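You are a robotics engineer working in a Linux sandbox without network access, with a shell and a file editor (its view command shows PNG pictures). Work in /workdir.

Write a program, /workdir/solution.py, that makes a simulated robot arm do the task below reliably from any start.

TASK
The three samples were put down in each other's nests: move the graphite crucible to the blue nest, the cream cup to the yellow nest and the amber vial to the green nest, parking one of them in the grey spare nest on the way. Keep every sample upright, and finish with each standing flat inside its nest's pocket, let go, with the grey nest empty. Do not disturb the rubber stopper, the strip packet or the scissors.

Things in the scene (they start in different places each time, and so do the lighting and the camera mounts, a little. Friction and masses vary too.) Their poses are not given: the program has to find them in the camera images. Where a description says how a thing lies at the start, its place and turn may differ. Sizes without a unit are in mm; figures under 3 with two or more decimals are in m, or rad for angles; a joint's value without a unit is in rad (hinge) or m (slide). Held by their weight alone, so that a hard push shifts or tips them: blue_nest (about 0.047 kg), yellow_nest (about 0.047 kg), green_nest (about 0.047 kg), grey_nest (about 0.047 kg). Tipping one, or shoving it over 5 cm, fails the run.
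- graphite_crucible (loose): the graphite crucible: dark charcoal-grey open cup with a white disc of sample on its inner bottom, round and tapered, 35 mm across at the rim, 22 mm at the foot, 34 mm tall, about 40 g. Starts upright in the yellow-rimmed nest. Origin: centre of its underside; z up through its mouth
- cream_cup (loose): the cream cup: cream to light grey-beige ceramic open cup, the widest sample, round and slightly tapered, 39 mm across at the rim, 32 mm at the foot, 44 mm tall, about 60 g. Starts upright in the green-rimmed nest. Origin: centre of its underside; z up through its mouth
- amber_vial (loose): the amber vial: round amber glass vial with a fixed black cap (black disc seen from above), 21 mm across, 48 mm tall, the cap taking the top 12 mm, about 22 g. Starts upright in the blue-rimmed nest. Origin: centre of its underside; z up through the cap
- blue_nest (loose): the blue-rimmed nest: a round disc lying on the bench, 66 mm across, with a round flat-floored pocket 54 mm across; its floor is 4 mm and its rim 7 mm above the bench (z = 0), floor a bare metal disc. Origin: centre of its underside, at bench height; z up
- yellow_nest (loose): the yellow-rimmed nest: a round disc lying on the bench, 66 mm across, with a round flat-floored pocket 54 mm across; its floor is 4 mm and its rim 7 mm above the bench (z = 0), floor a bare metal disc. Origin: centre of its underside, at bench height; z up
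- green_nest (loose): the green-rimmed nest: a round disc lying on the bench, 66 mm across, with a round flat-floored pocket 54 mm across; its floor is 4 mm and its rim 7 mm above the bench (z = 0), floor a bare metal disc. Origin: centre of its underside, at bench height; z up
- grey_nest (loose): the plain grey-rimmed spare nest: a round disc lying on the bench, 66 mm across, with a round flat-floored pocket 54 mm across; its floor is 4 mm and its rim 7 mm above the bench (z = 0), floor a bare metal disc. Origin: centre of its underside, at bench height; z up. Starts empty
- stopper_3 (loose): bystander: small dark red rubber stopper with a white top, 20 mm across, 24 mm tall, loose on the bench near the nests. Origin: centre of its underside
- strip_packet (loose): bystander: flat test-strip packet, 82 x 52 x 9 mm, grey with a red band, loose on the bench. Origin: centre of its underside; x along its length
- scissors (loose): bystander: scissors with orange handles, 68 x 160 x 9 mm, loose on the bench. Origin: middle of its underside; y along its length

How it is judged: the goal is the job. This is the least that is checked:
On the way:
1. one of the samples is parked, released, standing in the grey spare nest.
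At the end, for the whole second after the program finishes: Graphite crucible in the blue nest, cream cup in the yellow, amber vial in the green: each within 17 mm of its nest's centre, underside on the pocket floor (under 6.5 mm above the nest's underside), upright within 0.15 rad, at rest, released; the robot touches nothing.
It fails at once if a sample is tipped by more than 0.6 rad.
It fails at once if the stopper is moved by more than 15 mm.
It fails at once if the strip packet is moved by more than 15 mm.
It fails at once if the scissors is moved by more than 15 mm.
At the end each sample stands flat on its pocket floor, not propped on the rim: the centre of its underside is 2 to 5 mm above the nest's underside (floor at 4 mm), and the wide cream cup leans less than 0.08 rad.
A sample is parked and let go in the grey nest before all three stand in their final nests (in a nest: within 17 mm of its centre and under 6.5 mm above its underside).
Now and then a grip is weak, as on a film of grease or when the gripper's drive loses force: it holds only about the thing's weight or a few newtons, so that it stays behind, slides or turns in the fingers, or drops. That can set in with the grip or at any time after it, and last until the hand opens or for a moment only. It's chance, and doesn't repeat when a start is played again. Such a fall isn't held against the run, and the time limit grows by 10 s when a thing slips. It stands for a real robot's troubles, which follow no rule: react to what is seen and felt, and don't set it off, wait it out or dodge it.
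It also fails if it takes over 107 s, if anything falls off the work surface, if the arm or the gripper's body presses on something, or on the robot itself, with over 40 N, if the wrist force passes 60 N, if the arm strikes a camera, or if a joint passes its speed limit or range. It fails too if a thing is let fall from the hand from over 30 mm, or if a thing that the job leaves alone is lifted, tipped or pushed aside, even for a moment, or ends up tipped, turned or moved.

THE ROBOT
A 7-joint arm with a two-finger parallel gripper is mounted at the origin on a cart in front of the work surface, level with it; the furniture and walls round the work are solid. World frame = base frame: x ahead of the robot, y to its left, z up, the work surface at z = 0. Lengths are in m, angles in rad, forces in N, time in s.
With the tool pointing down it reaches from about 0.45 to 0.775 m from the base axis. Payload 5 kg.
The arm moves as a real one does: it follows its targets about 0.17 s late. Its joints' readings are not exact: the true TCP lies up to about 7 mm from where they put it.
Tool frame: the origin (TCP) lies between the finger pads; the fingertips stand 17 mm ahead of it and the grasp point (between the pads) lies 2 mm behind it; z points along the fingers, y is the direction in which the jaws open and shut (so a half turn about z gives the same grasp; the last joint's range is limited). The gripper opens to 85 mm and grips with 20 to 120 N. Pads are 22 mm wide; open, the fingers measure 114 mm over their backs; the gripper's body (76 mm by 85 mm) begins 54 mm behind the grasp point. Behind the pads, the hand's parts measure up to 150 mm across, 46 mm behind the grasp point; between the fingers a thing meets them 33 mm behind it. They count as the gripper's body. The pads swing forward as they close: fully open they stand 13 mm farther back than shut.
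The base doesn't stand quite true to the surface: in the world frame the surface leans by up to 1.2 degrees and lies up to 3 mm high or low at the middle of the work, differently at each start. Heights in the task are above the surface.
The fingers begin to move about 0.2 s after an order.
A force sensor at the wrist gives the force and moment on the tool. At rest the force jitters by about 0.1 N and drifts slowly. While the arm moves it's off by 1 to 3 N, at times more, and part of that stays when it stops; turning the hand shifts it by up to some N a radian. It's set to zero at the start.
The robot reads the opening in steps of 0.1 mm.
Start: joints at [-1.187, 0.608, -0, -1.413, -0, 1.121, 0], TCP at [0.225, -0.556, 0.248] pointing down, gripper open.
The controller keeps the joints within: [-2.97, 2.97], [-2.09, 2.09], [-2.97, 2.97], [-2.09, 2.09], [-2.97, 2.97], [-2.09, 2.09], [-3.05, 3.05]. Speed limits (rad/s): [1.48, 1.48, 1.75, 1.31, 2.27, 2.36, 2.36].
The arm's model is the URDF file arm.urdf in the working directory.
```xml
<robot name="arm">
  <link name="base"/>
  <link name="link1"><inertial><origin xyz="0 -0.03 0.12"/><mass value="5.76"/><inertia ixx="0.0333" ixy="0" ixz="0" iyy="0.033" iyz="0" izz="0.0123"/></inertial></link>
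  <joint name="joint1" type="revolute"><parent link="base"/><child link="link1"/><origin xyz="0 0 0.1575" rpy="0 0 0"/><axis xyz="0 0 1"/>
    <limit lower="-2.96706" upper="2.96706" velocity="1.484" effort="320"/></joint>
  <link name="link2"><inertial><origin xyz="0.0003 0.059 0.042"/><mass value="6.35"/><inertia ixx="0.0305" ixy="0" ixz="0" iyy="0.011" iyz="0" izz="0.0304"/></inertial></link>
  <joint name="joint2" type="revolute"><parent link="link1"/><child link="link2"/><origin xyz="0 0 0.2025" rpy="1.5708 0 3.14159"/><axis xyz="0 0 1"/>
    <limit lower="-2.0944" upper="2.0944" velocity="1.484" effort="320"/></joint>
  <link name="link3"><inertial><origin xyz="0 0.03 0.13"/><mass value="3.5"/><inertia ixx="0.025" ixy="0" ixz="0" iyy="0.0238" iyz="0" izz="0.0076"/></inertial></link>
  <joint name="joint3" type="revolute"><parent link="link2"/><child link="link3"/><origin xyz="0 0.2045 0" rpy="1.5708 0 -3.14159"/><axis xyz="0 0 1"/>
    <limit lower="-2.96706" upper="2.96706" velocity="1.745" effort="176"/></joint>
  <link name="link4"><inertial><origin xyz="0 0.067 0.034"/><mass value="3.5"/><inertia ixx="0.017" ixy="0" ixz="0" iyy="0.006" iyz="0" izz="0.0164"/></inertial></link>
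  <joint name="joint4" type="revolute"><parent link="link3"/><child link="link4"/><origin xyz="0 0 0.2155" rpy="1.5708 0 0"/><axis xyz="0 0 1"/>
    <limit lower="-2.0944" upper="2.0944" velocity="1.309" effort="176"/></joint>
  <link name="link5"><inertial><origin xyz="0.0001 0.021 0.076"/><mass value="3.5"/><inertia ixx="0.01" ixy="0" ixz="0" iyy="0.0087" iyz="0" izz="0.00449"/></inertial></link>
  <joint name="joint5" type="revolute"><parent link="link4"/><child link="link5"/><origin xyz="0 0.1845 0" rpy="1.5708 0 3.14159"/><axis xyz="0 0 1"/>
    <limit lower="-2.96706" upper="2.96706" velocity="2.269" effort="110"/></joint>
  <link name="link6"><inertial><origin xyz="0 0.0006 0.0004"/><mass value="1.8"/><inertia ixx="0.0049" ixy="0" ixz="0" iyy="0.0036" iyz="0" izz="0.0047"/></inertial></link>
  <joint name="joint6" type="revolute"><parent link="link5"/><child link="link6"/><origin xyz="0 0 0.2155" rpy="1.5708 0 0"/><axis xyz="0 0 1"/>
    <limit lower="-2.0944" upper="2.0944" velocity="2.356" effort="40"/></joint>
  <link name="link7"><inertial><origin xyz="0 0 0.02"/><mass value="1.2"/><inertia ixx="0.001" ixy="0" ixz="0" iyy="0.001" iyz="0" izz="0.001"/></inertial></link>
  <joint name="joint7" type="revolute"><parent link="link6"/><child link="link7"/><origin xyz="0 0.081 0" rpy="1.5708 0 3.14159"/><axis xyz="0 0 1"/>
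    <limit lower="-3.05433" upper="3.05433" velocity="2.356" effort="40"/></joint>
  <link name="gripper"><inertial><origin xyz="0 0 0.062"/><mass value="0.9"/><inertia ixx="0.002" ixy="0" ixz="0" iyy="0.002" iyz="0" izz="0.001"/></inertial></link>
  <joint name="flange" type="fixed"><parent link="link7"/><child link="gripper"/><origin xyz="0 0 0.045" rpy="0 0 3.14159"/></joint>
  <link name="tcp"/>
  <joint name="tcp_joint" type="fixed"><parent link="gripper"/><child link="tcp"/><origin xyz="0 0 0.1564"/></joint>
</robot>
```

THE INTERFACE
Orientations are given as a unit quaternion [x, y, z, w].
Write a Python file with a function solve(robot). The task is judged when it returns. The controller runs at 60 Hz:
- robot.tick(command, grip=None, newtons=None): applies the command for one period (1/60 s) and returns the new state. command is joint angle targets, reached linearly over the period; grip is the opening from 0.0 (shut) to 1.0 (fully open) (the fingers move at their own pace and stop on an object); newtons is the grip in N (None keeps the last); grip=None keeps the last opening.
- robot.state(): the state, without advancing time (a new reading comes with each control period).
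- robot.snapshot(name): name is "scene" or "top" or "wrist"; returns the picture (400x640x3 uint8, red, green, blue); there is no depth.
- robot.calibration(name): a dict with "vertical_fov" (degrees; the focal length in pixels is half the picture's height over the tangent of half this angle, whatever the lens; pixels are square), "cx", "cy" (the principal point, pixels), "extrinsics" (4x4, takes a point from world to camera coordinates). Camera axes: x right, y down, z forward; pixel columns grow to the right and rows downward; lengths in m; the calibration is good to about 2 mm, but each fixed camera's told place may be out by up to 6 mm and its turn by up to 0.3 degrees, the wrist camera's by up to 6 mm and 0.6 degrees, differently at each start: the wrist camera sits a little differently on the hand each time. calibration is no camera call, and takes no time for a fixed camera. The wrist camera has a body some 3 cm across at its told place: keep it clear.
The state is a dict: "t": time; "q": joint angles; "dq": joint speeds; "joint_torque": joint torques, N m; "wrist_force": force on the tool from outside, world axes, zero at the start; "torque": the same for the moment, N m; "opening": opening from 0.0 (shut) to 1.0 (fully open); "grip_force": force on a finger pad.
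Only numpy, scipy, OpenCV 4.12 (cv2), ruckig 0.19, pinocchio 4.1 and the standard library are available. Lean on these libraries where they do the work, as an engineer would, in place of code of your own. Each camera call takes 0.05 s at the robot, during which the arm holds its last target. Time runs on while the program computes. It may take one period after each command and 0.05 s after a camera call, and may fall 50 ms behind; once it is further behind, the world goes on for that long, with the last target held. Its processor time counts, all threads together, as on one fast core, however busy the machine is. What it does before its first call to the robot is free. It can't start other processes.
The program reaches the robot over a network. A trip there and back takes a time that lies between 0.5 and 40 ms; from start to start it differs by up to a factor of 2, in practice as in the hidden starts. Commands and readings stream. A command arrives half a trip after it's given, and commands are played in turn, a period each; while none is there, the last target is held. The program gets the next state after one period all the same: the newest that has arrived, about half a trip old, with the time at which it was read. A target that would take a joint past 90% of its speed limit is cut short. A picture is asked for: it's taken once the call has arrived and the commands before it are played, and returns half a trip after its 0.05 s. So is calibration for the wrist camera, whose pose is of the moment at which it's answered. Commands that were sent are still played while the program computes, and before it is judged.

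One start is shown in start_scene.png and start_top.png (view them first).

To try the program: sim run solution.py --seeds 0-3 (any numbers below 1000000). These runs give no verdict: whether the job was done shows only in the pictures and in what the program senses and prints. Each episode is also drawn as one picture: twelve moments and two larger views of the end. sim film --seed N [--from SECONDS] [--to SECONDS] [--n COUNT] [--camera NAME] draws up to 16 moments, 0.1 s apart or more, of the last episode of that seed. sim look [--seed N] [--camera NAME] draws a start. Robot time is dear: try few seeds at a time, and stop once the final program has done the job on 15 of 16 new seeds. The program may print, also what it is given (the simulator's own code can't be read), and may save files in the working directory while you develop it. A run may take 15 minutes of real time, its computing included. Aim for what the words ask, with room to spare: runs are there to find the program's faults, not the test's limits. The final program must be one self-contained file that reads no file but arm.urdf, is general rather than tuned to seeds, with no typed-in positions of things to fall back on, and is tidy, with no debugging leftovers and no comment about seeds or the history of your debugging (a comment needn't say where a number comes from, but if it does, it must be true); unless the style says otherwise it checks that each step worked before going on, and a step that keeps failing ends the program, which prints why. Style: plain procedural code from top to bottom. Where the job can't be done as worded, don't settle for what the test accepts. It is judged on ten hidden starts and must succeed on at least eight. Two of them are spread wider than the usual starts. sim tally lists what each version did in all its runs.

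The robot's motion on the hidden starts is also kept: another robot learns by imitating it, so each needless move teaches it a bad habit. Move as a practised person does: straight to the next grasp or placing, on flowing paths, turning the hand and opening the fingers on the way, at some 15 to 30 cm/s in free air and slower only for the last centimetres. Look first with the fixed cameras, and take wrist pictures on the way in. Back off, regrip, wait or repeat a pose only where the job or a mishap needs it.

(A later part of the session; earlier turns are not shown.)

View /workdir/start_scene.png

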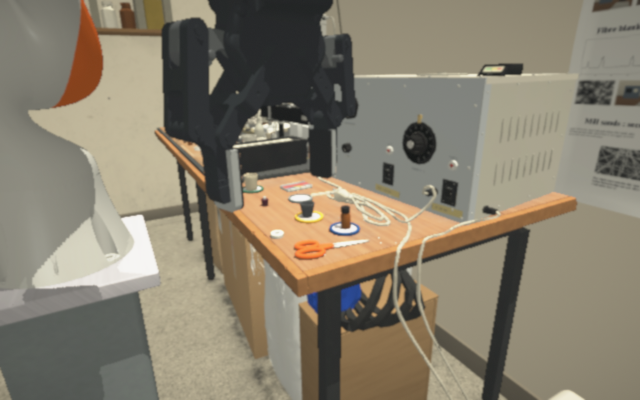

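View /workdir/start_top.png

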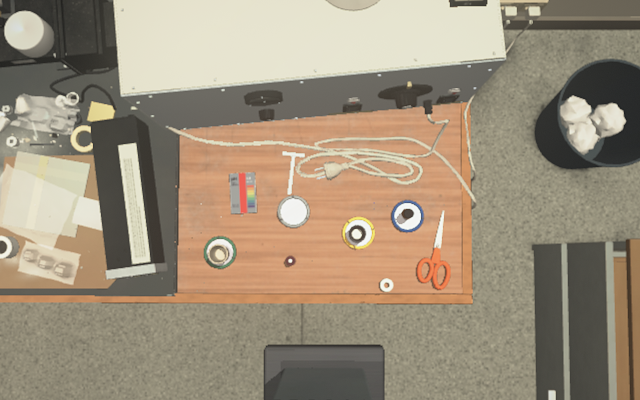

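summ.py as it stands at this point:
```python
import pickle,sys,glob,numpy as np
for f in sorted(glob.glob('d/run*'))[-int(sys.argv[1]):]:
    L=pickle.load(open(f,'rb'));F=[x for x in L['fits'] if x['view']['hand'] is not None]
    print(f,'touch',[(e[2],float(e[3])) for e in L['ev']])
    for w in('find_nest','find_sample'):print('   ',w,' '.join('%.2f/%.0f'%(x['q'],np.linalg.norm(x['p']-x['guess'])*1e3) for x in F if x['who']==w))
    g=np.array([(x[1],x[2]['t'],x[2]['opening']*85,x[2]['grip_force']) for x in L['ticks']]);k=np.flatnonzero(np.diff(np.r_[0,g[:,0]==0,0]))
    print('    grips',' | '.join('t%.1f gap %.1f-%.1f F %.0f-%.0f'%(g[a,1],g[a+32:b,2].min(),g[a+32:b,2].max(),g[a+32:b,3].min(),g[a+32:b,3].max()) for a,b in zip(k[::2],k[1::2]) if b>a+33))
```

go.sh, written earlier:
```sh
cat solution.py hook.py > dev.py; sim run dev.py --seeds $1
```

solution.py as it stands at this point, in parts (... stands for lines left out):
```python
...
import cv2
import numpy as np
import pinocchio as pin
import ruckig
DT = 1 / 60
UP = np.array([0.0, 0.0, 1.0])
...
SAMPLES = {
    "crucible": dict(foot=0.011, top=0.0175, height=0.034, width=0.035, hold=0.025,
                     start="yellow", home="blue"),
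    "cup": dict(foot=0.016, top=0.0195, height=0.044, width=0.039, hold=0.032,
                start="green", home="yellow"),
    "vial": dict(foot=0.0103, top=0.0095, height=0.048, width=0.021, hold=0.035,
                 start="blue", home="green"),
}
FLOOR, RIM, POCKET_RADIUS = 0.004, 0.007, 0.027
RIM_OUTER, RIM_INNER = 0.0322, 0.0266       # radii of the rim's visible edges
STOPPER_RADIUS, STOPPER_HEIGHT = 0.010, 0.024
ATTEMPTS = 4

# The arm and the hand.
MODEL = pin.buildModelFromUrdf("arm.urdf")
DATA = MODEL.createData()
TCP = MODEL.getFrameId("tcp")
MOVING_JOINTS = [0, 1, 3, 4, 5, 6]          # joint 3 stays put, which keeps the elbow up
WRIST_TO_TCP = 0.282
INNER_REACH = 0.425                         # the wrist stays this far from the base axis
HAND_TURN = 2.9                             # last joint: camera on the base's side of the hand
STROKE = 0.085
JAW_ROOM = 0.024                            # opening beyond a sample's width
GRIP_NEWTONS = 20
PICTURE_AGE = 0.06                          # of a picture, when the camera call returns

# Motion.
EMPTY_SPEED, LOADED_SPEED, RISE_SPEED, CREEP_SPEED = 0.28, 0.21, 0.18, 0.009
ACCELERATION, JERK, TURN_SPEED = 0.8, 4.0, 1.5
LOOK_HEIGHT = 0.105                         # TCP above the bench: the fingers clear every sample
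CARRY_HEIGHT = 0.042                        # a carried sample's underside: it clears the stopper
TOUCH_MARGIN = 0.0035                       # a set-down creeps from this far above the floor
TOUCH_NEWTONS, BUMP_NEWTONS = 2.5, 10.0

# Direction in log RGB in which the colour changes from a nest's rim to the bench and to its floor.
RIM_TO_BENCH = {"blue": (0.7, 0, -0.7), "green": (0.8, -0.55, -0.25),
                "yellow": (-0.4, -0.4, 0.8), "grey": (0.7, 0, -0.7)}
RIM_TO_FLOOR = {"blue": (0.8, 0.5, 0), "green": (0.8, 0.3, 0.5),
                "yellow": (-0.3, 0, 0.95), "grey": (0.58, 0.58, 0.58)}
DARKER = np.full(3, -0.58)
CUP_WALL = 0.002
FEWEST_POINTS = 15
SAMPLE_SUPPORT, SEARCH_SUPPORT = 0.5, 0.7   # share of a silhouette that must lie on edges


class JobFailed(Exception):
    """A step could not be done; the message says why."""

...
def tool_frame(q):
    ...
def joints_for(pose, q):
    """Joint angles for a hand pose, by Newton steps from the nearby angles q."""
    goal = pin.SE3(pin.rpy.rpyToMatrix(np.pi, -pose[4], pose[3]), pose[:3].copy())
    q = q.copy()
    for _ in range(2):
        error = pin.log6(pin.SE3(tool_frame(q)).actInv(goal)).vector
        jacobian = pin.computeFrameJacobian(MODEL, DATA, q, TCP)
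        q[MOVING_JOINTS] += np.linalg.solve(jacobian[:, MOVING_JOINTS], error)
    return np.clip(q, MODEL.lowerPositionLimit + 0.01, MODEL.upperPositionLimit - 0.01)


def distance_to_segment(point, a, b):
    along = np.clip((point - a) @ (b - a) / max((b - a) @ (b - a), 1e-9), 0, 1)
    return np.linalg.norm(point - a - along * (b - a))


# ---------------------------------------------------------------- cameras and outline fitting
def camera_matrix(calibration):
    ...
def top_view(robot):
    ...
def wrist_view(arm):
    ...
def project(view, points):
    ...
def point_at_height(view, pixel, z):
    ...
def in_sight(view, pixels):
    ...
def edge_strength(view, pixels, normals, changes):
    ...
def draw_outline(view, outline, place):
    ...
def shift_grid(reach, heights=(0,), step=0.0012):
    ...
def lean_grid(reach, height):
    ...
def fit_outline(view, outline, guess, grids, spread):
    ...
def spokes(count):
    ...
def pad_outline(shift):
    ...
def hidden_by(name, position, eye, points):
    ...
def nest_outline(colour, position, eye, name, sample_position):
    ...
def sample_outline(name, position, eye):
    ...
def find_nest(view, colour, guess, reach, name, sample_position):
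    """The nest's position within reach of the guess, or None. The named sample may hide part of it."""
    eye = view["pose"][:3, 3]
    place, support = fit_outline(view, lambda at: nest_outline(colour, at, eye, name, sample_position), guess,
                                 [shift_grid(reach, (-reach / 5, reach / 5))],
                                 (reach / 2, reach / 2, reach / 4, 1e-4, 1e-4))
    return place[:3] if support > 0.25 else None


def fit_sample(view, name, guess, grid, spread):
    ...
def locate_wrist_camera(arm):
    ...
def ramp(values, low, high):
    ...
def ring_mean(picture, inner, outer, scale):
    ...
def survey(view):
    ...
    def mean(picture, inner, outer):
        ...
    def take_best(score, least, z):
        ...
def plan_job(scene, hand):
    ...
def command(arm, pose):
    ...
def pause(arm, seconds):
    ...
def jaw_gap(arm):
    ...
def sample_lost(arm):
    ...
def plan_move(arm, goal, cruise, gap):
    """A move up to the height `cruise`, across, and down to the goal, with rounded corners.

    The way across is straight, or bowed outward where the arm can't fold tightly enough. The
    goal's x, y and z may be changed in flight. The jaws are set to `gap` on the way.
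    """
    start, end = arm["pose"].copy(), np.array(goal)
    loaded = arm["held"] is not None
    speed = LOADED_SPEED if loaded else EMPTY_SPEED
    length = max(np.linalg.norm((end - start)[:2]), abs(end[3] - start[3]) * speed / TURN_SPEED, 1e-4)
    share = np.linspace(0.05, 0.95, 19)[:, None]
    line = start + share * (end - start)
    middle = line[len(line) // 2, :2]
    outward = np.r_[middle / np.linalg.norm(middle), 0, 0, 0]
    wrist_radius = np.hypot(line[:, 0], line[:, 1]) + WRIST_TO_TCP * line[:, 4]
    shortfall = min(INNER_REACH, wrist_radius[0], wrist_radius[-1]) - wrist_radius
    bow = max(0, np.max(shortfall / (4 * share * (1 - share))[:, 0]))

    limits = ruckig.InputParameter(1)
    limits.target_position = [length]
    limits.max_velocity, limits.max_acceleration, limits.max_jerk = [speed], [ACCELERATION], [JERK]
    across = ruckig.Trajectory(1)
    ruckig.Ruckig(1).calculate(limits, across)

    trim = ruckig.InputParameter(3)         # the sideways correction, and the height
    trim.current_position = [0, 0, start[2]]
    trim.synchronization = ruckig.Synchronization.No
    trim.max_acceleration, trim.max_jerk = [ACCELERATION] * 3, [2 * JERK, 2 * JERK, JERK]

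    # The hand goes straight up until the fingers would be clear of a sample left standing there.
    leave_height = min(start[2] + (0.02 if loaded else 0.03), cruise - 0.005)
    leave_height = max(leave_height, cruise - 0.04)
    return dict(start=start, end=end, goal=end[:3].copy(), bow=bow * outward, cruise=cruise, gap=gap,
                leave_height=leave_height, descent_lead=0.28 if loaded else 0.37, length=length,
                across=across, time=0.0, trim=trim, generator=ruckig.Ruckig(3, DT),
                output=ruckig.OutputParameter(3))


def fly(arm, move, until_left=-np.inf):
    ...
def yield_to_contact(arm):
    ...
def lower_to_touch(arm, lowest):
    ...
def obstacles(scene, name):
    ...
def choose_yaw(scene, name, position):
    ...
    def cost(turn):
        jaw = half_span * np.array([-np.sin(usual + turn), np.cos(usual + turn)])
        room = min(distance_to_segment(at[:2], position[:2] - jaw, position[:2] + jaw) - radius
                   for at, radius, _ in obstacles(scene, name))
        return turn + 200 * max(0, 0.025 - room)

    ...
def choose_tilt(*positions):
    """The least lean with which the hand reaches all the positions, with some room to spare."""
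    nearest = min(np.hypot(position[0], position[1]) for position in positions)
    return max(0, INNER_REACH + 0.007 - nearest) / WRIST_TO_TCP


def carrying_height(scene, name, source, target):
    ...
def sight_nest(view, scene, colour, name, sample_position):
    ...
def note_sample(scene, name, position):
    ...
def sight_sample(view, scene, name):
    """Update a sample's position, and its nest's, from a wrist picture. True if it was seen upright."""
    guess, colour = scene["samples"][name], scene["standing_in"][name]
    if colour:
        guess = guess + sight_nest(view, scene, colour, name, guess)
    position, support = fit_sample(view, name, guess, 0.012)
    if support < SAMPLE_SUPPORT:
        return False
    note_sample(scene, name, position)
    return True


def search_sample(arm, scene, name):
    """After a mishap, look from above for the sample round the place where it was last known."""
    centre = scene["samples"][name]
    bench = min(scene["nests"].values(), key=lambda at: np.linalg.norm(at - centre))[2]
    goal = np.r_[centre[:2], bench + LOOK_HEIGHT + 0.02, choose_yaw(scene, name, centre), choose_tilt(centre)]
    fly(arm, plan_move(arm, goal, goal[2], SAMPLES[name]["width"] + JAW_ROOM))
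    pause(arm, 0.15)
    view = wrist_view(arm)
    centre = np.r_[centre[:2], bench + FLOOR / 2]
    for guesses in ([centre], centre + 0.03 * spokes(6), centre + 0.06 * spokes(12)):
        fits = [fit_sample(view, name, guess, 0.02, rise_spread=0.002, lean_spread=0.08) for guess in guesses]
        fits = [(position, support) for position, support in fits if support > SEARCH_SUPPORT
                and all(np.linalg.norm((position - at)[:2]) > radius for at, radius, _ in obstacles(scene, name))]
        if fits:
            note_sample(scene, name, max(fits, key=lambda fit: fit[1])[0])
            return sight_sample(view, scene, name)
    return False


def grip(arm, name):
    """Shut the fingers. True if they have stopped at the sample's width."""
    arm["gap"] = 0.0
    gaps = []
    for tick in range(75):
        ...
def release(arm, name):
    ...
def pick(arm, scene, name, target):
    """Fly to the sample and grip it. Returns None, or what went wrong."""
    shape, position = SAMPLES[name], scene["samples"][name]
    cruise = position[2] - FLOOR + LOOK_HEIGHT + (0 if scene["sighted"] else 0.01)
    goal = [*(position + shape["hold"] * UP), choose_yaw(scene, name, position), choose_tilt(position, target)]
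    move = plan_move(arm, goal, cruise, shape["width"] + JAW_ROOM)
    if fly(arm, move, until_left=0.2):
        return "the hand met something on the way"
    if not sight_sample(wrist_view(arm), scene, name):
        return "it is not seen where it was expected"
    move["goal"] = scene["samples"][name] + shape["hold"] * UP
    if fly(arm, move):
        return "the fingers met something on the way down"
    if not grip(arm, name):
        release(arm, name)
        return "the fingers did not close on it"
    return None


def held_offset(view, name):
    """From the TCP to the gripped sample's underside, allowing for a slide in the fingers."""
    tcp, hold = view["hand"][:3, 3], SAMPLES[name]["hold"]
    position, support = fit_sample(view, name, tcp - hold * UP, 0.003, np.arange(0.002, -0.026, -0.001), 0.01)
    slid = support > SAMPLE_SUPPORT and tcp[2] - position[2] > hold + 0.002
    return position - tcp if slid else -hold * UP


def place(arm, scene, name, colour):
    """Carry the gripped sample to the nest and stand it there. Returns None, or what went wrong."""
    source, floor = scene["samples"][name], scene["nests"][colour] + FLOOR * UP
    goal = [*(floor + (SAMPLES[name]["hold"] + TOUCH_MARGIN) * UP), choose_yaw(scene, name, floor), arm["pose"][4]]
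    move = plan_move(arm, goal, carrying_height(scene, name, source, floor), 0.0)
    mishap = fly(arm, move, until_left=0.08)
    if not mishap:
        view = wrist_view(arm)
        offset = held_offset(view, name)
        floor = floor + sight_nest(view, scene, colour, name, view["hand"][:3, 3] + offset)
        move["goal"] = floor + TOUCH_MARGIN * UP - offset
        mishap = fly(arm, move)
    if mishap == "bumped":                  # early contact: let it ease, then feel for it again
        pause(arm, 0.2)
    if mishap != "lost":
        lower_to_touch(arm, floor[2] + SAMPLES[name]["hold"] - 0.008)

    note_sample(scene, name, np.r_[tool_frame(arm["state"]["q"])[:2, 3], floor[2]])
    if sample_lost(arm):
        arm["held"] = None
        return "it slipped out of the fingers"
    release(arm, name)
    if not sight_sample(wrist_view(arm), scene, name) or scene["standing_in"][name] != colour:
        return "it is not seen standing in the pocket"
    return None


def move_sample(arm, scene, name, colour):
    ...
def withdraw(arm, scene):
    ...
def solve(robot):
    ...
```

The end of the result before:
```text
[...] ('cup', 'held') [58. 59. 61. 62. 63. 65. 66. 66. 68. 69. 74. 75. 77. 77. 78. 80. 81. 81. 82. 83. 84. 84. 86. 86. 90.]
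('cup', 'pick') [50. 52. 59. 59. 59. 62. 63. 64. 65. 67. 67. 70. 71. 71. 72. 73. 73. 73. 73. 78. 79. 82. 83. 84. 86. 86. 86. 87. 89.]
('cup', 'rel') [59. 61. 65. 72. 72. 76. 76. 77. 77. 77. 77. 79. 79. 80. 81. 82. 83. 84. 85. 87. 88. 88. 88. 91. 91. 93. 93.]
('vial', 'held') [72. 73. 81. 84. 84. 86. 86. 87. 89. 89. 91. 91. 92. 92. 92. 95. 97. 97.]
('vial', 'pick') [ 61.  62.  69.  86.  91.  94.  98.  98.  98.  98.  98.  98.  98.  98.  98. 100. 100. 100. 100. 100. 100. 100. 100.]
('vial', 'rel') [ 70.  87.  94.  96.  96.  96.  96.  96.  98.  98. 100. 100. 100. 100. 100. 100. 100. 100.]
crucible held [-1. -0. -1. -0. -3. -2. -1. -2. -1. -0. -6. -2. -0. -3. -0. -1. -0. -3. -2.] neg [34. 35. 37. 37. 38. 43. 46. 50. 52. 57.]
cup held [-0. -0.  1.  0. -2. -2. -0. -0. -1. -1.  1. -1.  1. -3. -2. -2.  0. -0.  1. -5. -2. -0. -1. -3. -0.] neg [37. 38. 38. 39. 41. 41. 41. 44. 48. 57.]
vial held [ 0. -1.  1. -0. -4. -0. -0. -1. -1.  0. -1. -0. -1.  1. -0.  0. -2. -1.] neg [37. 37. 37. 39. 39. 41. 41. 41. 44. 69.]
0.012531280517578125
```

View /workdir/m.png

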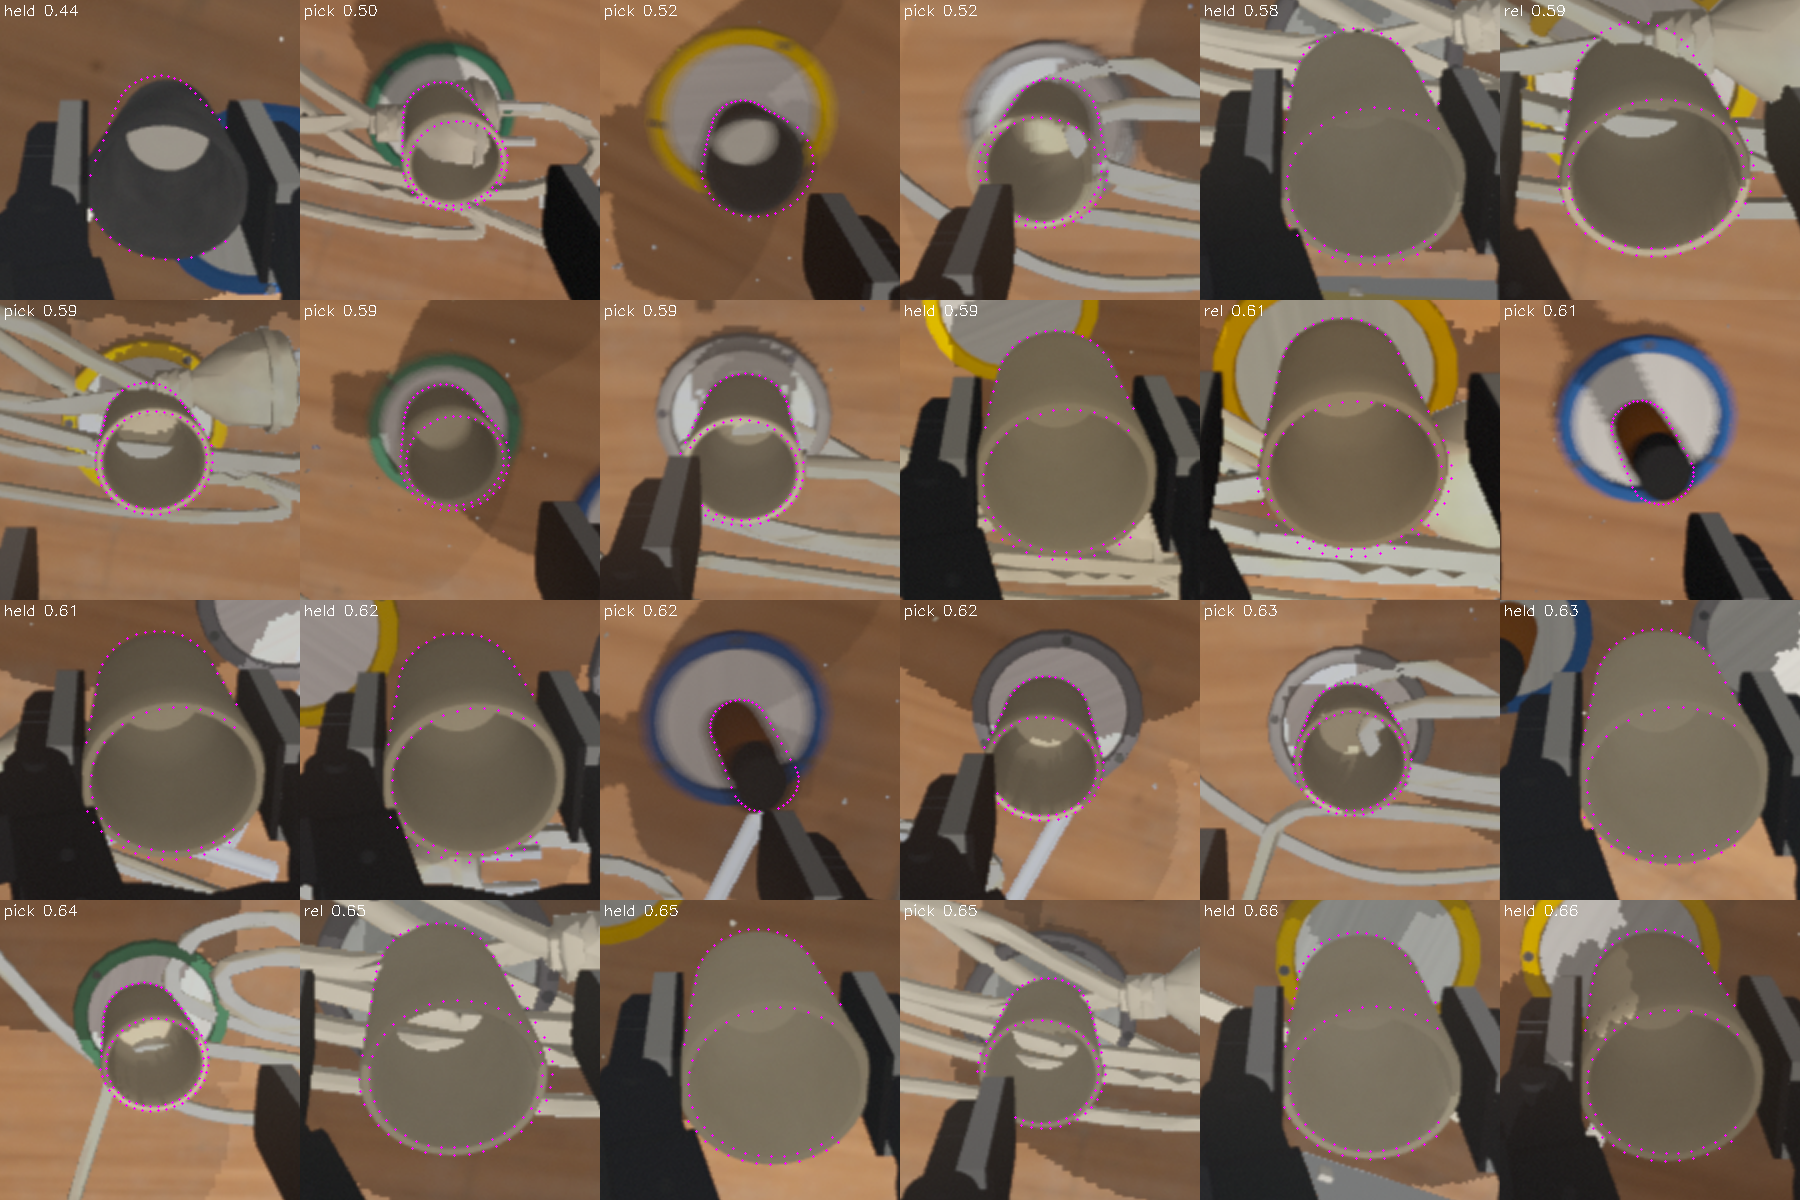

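```bash
cd /workdir; python - <<'E'
s=open('solution.py').read()
def rep(a,b,new):
    global s
    i=s.index(a);j=s.index(b,i) if b else len(s);s=s[:i]+new+s[j:]
def sub(a,b):
    global s
    assert a in s,a
    s=s.replace(a,b)
sub("CUP_WALL = 0.002\n","");sub("STOPPER_RADIUS, STOPPER_HEIGHT = 0.010, 0.024\n","CUP_WALL = 0.0025\nSTOPPER_RADIUS, STOPPER_HEIGHT = 0.010, 0.024\n")
rep("FEWEST_POINTS = 15","\n\nclass Job",'''FEWEST_POINTS = 15                          # of an outline, in sight

# The share of an outline that must lie on edges: where the thing is expected, and in a search.
NEST_SUPPORT, SAMPLE_SUPPORT, SEARCH_SUPPORT = 0.25, 0.4, 0.58
''')
sub("support > 0.25 else","support > NEST_SUPPORT else")
sub("(-reach / 5, reach / 5))","(-reach / 4, 0, reach / 4))")
sub("    position, support = fit_sample(view, name, guess, 0.012)\n",'''    reach = 0.012 if scene["sighted"] else 0.024
    position, support = fit_sample(view, name, guess, shift_grid(reach), (reach / 2, reach / 2, 0.001, 0.03, 0.03))
''')
rep("    for guesses in (","def grip(",'''    fits = []
    for guesses in ([centre], centre + 0.03 * spokes(6), centre + 0.06 * spokes(12)):
        for guess in guesses:
            position, support = fit_sample(view, name, guess, shift_grid(0.02), (0.02, 0.02, 0.003, 0.08, 0.08))
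            if all(np.linalg.norm((position - at)[:2]) > radius for at, radius, _ in obstacles(scene, name)):
                fits.append((support, tuple(position)))
        if fits and max(fits)[0] > 0.8:
            break
    if not fits or max(fits)[0] < SEARCH_SUPPORT:
        return False
    note_sample(scene, name, np.array(max(fits)[1]))
    return True


''')
rep("    position, support = fit_sample(view, name, tcp","def place(",'''    slides = shift_grid(0.003, np.arange(0.002, -0.028, -0.001))
    position, support = fit_sample(view, name, tcp - hold * UP, slides, (0.0015, 0.0015, 0.01, 0.03, 0.03))
    if support < SEARCH_SUPPORT:            # it no longer hangs true: allow for a long slide
        return -(hold + 0.012) * UP
    return position - tcp if tcp[2] - position[2] > hold + 0.002 else -hold * UP


''')
sub("0.28 if loaded else 0.37","0.28 if loaded else 0.33");sub("until_left=0.2)","until_left=0.12)");sub('(0 if scene["sighted"] else 0.01)','(0 if scene["sighted"] else 0.015)')
sub("max(0, 0.025 - room)","max(0, 0.015 - room)")
sub("TOUCH_MARGIN = 0.0035 ","TOUCH_MARGIN = 0.003  ")
open('solution.py','w').write(s)
E
cat > kin.py <<'E'
import solution as S,numpy as np
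class R:
    def tick(s,q,g,n): s.Q.append(q); return dict(q=q,wrist_force=np.zeros(3),opening=.5)
rng=np.random.default_rng(0);W=[]
for it in range(150):
    r=R();q=np.array([-1.187,.6078,0,-1.4132,0,1.1206,0]);h=S.tool_frame(q);r.Q=[q]
    arm=dict(robot=r,state=r.tick(q,0,0),q=q,gap=.08,held=None,pose=np.r_[h[:3,3],np.arctan2(h[1,0],h[0,0]),0])
    P=np.c_[rng.uniform(.37,.67,4),rng.uniform(-.28,.28,4),np.zeros(4)];err=0
    for i,p in enumerate(P):
        t=S.choose_tilt(*P[i//2*2:i//2*2+2]);arm['held']=.03 if i%2 else None
        m=S.plan_move(arm,[*(p+.03*S.UP),np.arctan2(p[1],p[0])-2.9+rng.choice([0,0,0,.6,1.1]),t],.07 if i%2 else .11,.05)
        S.fly(arm,m,.12);m['goal']=m['goal']+np.r_[rng.uniform(-1,1,2)*(.014 if i==0 else .007),0];S.fly(arm,m)
        err=max(err,np.linalg.norm(S.tool_frame(arm['q'])[:3,3]-m['goal']))
    Q=np.array(r.Q);W.append(np.r_[(np.abs(np.diff(Q,axis=0))*60/S.MODEL.velocityLimit).max(0),np.abs(Q[:,[3,6]]).max(0),-Q[:,5].min(),err])
np.set_printoptions(precision=4,suppress=True,linewidth=150);print(np.max(W,0));print(np.percentile(W,90,axis=0))
E
python kin.py
cat > drop.py <<'E'

_cmd = command
_S = dict(n=0, was=False, t=0)
def command(arm, pose):
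    h = arm['held'] is not None
    if h and not _S['was']: _S['n'] += 1; _S['t'] = 0
    _S['was'] = h; _S['t'] += 1
    if h and _S['n'] in (1, 3, 5) and 38 <= _S['t'] < 46:
        g = arm['gap']; arm['gap'] = arm['held'] + .003; _cmd(arm, pose); arm['gap'] = g
    else: _cmd(arm, pose)
E
cat solution.py hook.py drop.py > devdrop.py; sim run devdrop.py --seeds 16-19
```

```text
[ 0.5734  0.4657  0.      1.0503  0.1929  0.3751  0.9572  2.0844  3.0103 -0.3944  0.0374]
[ 0.4866  0.3091  0.      0.5968  0.0708  0.2087  0.7541  2.0769  2.9748 -0.419   0.    ]
seed 16: ran (9.41 s, 0.19 s of it while the program computed)
  peaks (forces smoothed over 0.04 s; joint_speed as a share of its limit): {'wrist_N': 4.91, 'joint_speed': 0.57}
  printed:
    crucible: it slipped out of the fingers
    crucible: it is not seen where it was expected
    stopped: the crucible is not found standing upright; it may have fallen over
    d/run_1799219497254.pkl
seed 17: ran (7.65 s, 0.07 s of it while the program computed)
  peaks (forces smoothed over 0.04 s; joint_speed as a share of its limit): {'wrist_N': 7.75, 'joint_speed': 0.62}
  printed:
    crucible: it slipped out of the fingers
    stopped: the crucible is not found standing upright; it may have fallen over
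    d/run_1799219489173.pkl
seed 18: ran (9.24 s, 0.23 s of it while the program computed)
  peaks (forces smoothed over 0.04 s; joint_speed as a share of its limit): {'wrist_N': 4.29, 'joint_speed': 0.64}
  printed:
    crucible: it slipped out of the fingers
    crucible: it is not seen where it was expected
    stopped: the crucible is not found standing upright; it may have fallen over
    d/run_1799219496176.pkl
seed 19: ran (7.93 s, 0.32 s of it while the program computed)
  peaks (forces smoothed over 0.04 s; joint_speed as a share of its limit): {'wrist_N': 4.71, 'joint_speed': 0.58}
  printed:
    cup: it slipped out of the fingers
    stopped: the cup is not found standing upright; it may have fallen over
    d/run_1799219493177.pkl
seed 16 drawn, picture: /workdir/pics/film_24_16.png
seed 17 drawn, picture: /workdir/pics/film_24_17.png
seed 18 drawn, picture: /workdir/pics/film_24_18.png
seed 19 drawn, picture: /workdir/pics/film_24_19.png
4 run
```

```bash
cd /workdir; python -c "
import pickle,glob,cv2,numpy as np
o=[]
for f in sorted(glob.glob('d/run*'))[-4:]:
    L=pickle.load(open(f,'rb'));x=L['fits'][-1];im=x['view']['image'][...,::-1].copy()
    b=max([y for y in L['fits'] if y['t']==x['t']],key=lambda y:y['q']);print(f,b['q'],b['lean'],b['p'],[ (round(y['t'],1),round(y['q'],2),y['lean'].round(2)) for y in L['fits'][3:] if y['q']>.5 and 'sample' in y['who']])
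    for u in b['px']:cv2.circle(im,tuple(np.round(u).astype(int).tolist()),0,(255,0,255),-1)
    o.append(im)
cv2.imwrite('m.png',np.vstack([np.hstack(o[:2]),np.hstack(o[2:])]))"; sim film --seed 17 --from 4.6 --to 6.2 --n 16 --camera wrist
```

View /workdir/m.png

```text
d/run_1799219489173.pkl 0.5555555555555556 [-0.0203239  -0.02900713] [ 0.53375552 -0.02208799  0.00452517] [(6.3, np.float64(0.52), array([-0.02, -0.01])), (6.3, np.float64(0.56), array([-0.02, -0.03]))]
d/run_1799219493177.pkl 0.425531914893617 [0.01779635 0.04410198] [ 0.6273886  -0.12005148  0.00119495] []
d/run_1799219496176.pkl 0.475 [0.0078273 0.0020953] [ 0.63874427 -0.19432537  0.00585042] [(6.1, np.float64(0.54), array([-0.06,  0.02])), (6.1, np.float64(0.64), array([ 0.  , -0.04]))]
d/run_1799219497254.pkl 0.45 [ 0.00399904 -0.00638751] [ 0.62316926 -0.12338225  0.00256496] [(6.4, np.float64(0.56), array([-0.01, -0.04])), (6.4, np.float64(0.76), array([-0.  , -0.01]))]
picture: /workdir/pics/part_0_17.png
```

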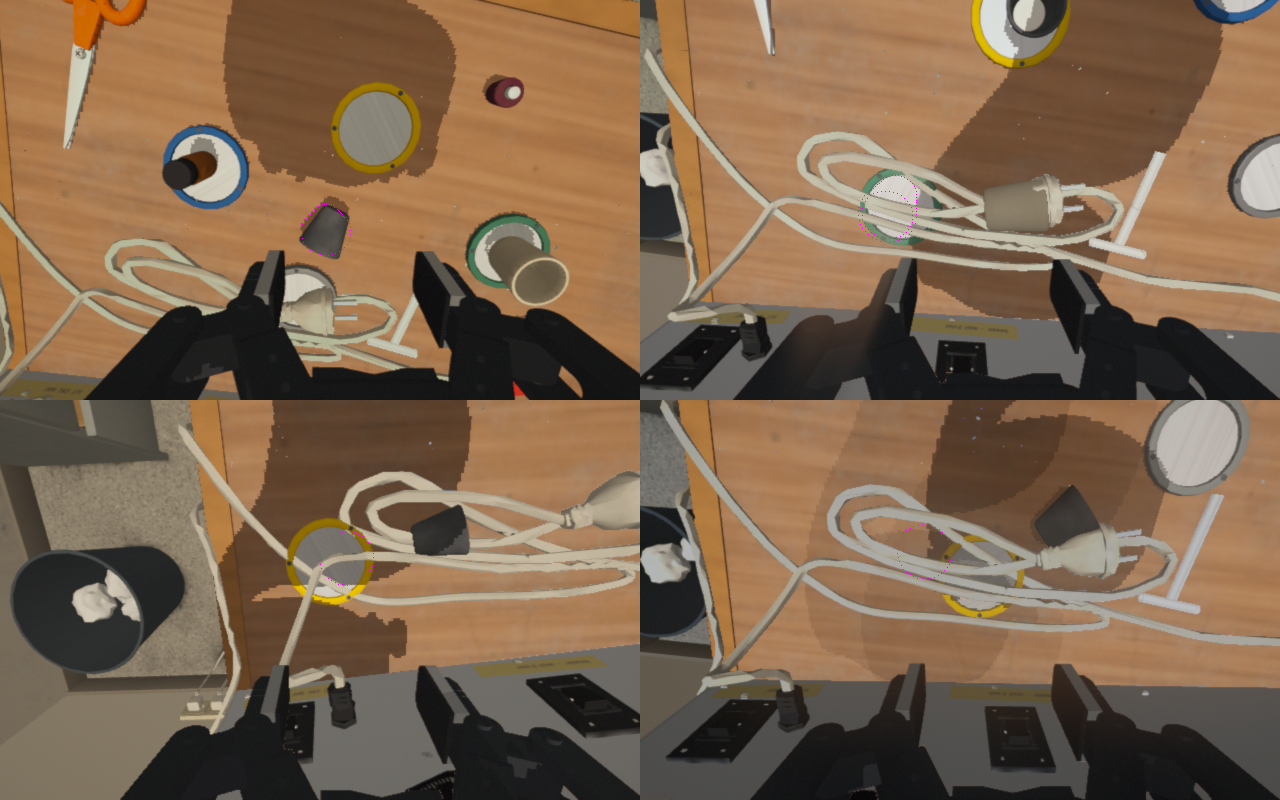

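```bash
cd /workdir; python - <<'E'
s=open('solution.py').read()
def sub(a,b):
    global s
    assert a in s,a
    s=s.replace(a,b)
sub('''def command(arm, pose):
    arm["pose"] = pose
''','''def command(arm, pose):
    """Send one period's target. The hand leans more if a correction has taken it too near the base."""
    pose = arm["pose"] = np.r_[pose[:4], max(pose[4], tilt_to_reach(pose, FOLDED_REACH))]
''')
sub('''def distance_to_segment''','''def tilt_to_reach(position, wrist_radius):
    """The least lean that keeps the wrist `wrist_radius` from the base axis."""
    return max(0, wrist_radius - np.hypot(position[0], position[1])) / WRIST_TO_TCP


def distance_to_segment''')
sub('''    nearest = min(np.hypot(position[0], position[1]) for position in positions)
    return max(0, INNER_REACH + 0.007 - nearest) / WRIST_TO_TCP
''','''    return max(tilt_to_reach(position, INNER_REACH + 0.007) for position in positions)
''')
sub("INNER_REACH = 0.425                         # the wrist stays this far from the base axis\n","FOLDED_REACH = 0.419                        # from the base axis to the wrist, elbow near its limit\nINNER_REACH = 0.428                         # the same, as planned for\n")
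sub("0.8, 4.0, 1.5","0.8, 4.0, 1.2")
sub("    return np.clip(q, MODEL.lowerPositionLimit + 0.01, MODEL.upperPositionLimit - 0.01)","    return q")
open('solution.py','w').write(s)
E
python kin.py; sh go.sh 20-27 | grep -v "stands in\|drawn\|printed"; python summ.py 8
```

```text
[ 0.6101  0.4093  0.      0.9228  0.2044  0.3316  0.7745  2.1734  3.0128 -0.3987  0.    ]
[ 0.4905  0.3092  0.      0.592   0.0847  0.2083  0.7064  2.0715  2.9775 -0.4234  0.    ]
seed 20: ran (28.31 s, 0.05 s of it while the program computed)
  peaks (forces smoothed over 0.04 s; joint_speed as a share of its limit): {'wrist_N': 19.83, 'joint_speed': 0.57}
    done
    d/run_1799219627217.pkl
seed 21: ran (27.13 s)
  peaks (forces smoothed over 0.04 s; joint_speed as a share of its limit): {'wrist_N': 19.41, 'joint_speed': 0.51}
    done
    d/run_1799219629084.pkl
seed 22: ran (27.7 s)
  peaks (forces smoothed over 0.04 s; joint_speed as a share of its limit): {'wrist_N': 19.21, 'joint_speed': 0.61}
    done
    d/run_1799219643768.pkl
seed 23: ran (27.21 s)
  peaks (forces smoothed over 0.04 s; joint_speed as a share of its limit): {'wrist_N': 23.24, 'joint_speed': 0.71}
    done
    d/run_1799219629165.pkl
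seed 24: ran (28.93 s)
  peaks (forces smoothed over 0.04 s; joint_speed as a share of its limit): {'wrist_N': 15.96, 'joint_speed': 0.66}
    done
    d/run_1799219701751.pkl
seed 25: ran (28.17 s)
  peaks (forces smoothed over 0.04 s; joint_speed as a share of its limit): {'wrist_N': 22.14, 'joint_speed': 0.7}
    done
    d/run_1799219706805.pkl
seed 26: ran (27.49 s)
  peaks (forces smoothed over 0.04 s; joint_speed as a share of its limit): {'wrist_N': 15.83, 'joint_speed': 0.63}
    done
    d/run_1799219707011.pkl
seed 27: ran (27.93 s)
  peaks (forces smoothed over 0.04 s; joint_speed as a share of its limit): {'wrist_N': 17.32, 'joint_speed': 0.56}
    done
    d/run_1799219710762.pkl
8 run
d/run_1799219627217.pkl touch [(True, 1.5), (True, 4.0), (True, 2.6), (True, 2.0)]
    find_nest 0.78/11 0.93/3 0.95/1 0.97/3 1.00/1 0.98/1 0.81/6 0.96/1 0.93/1 0.97/1 0.88/1 0.87/1
    find_sample 0.69/5 0.90/2 0.70/1 0.84/3 0.79/1 0.81/1 0.98/3 0.89/1 1.00/1 0.65/0 0.97/2 0.91/1
    grips t3.9 gap 32.8-32.8 F 19-21 | t9.4 gap 37.0-37.1 F 19-21 | t15.5 gap 19.4-19.4 F 21-22 | t21.5 gap 32.8-32.8 F 19-20
d/run_1799219629084.pkl touch [(True, 0.7), (True, 3.0), (True, 0.9), (True, 4.6)]
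    find_nest 0.96/12 1.00/6 0.98/2 1.00/5 1.00/1 1.00/1 0.96/1 1.00/1 1.00/1 0.98/1 1.00/0 0.98/1
    find_sample 0.73/4 0.77/1 0.94/2 1.00/2 0.92/1 1.00/1 0.81/5 0.92/2 0.91/3 0.83/1 0.73/1 0.79/1
    grips t4.0 gap 37.0-37.1 F 19-21 | t9.6 gap 19.6-19.6 F 21-22 | t14.9 gap 32.6-32.6 F 19-21 | t20.5 gap 37.0-37.1 F 19-21
d/run_1799219629165.pkl touch [(True, 4.4), (True, 2.6), (True, 1.6), (True, 4.0)]
    find_nest 0.94/9 1.00/6 0.94/1 0.86/3 1.00/1 0.98/1 0.99/3 0.93/1 0.95/1 0.98/1 1.00/0 1.00/1
    find_sample 0.91/3 0.90/1 0.86/0 1.00/3 0.92/0 1.00/1 0.87/6 0.90/2 0.96/2 0.98/0 0.83/0 0.84/1
    grips t3.2 gap 37.1-37.2 F 19-21 | t10.0 gap 19.5-19.5 F 21-22 | t15.2 gap 32.8-32.9 F 19-20 | t21.5 gap 37.1-37.2 F 19-21
d/run_1799219643768.pkl touch [(True, 2.4), (True, 2.4), (True, 4.8), (True, 3.6)]
    find_nest 0.95/7 0.69/4 0.61/2 1.00/2 1.00/2 1.00/1 0.99/4 1.00/2 1.00/1 0.58/2 1.00/0 0.98/1
    find_sample 0.73/5 0.80/2 0.80/2 1.00/3 0.92/2 1.00/2 0.72/3 0.97/2 0.98/3 0.83/0 0.81/1 0.80/1
    grips t3.5 gap 37.1-37.2 F 19-21 | t9.1 gap 19.4-19.5 F 21-22 | t14.8 gap 32.8-33.6 F 6-21 | t20.8 gap 37.1-37.2 F 19-21
d/run_1799219701751.pkl touch [(True, 3.2), (True, 1.1), (True, 2.8), (True, 3.1)]
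    find_nest 0.98/4 0.97/3 0.94/0 0.88/3 1.00/1 0.98/1 0.93/3 0.86/1 0.86/1 1.00/0 0.98/1 1.00/1
    find_sample 0.70/4 0.86/2 0.91/2 0.98/4 0.97/2 1.00/2 0.74/4 0.71/2 0.91/2 0.72/1 0.76/1 0.81/1
    grips t3.8 gap 37.0-37.0 F 19-21 | t9.4 gap 19.5-19.5 F 21-22 | t15.4 gap 32.6-32.6 F 19-20 | t22.4 gap 37.0-37.0 F 19-21
d/run_1799219706805.pkl touch [(True, 1.7), (True, 4.0), (True, 0.7), (True, 4.1)]
    find_nest 0.88/7 0.97/2 0.92/1 1.00/1 0.98/1 0.95/1 0.42/2 1.00/0 1.00/0 0.99/1 0.40/1 0.32/1
    find_sample 0.85/3 0.92/3 0.96/2 0.90/1 0.81/1 0.89/1 0.80/2 0.95/1 0.94/1 0.96/0 0.92/2 0.65/1
    grips t3.2 gap 32.6-32.6 F 19-21 | t10.0 gap 37.0-37.0 F 19-21 | t16.4 gap 19.5-19.5 F 21-22 | t22.2 gap 32.6-32.6 F 19-20
d/run_1799219707011.pkl touch [(True, 3.2), (True, 2.0), (True, 3.2), (True, 2.2)]
    find_nest 0.55/5 1.00/4 0.96/1 0.80/3 0.52/1 0.69/0 0.77/3 1.00/1 1.00/0 0.99/1 0.76/3 1.00/1
    find_sample 0.78/1 0.88/2 0.98/1 0.63/4 0.89/1 0.83/1 0.80/7 0.87/2 1.00/1 0.76/1 0.95/2 0.94/1
    grips t3.5 gap 32.8-32.8 F 19-21 | t10.4 gap 37.1-37.2 F 19-21 | t15.9 gap 19.4-19.4 F 21-22 | t21.4 gap 32.8-32.9 F 19-20
d/run_1799219710762.pkl touch [(True, 1.8), (True, 3.5), (True, 0.9), (True, 4.6)]
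    find_nest 0.85/12 0.65/4 0.64/2 1.00/1 1.00/2 1.00/1 1.00/2 1.00/1 1.00/2 0.62/2 1.00/1 1.00/1
    find_sample 0.87/4 0.83/3 0.98/3 0.77/4 0.60/1 0.76/2 0.96/3 0.97/1 0.98/1 0.98/1 0.90/2 0.96/2
    grips t3.7 gap 32.6-32.6 F 19-20 | t9.7 gap 37.1-37.1 F 19-21 | t15.2 gap 19.4-19.4 F 20-21 | t21.1 gap 32.6-32.6 F 19-21
```

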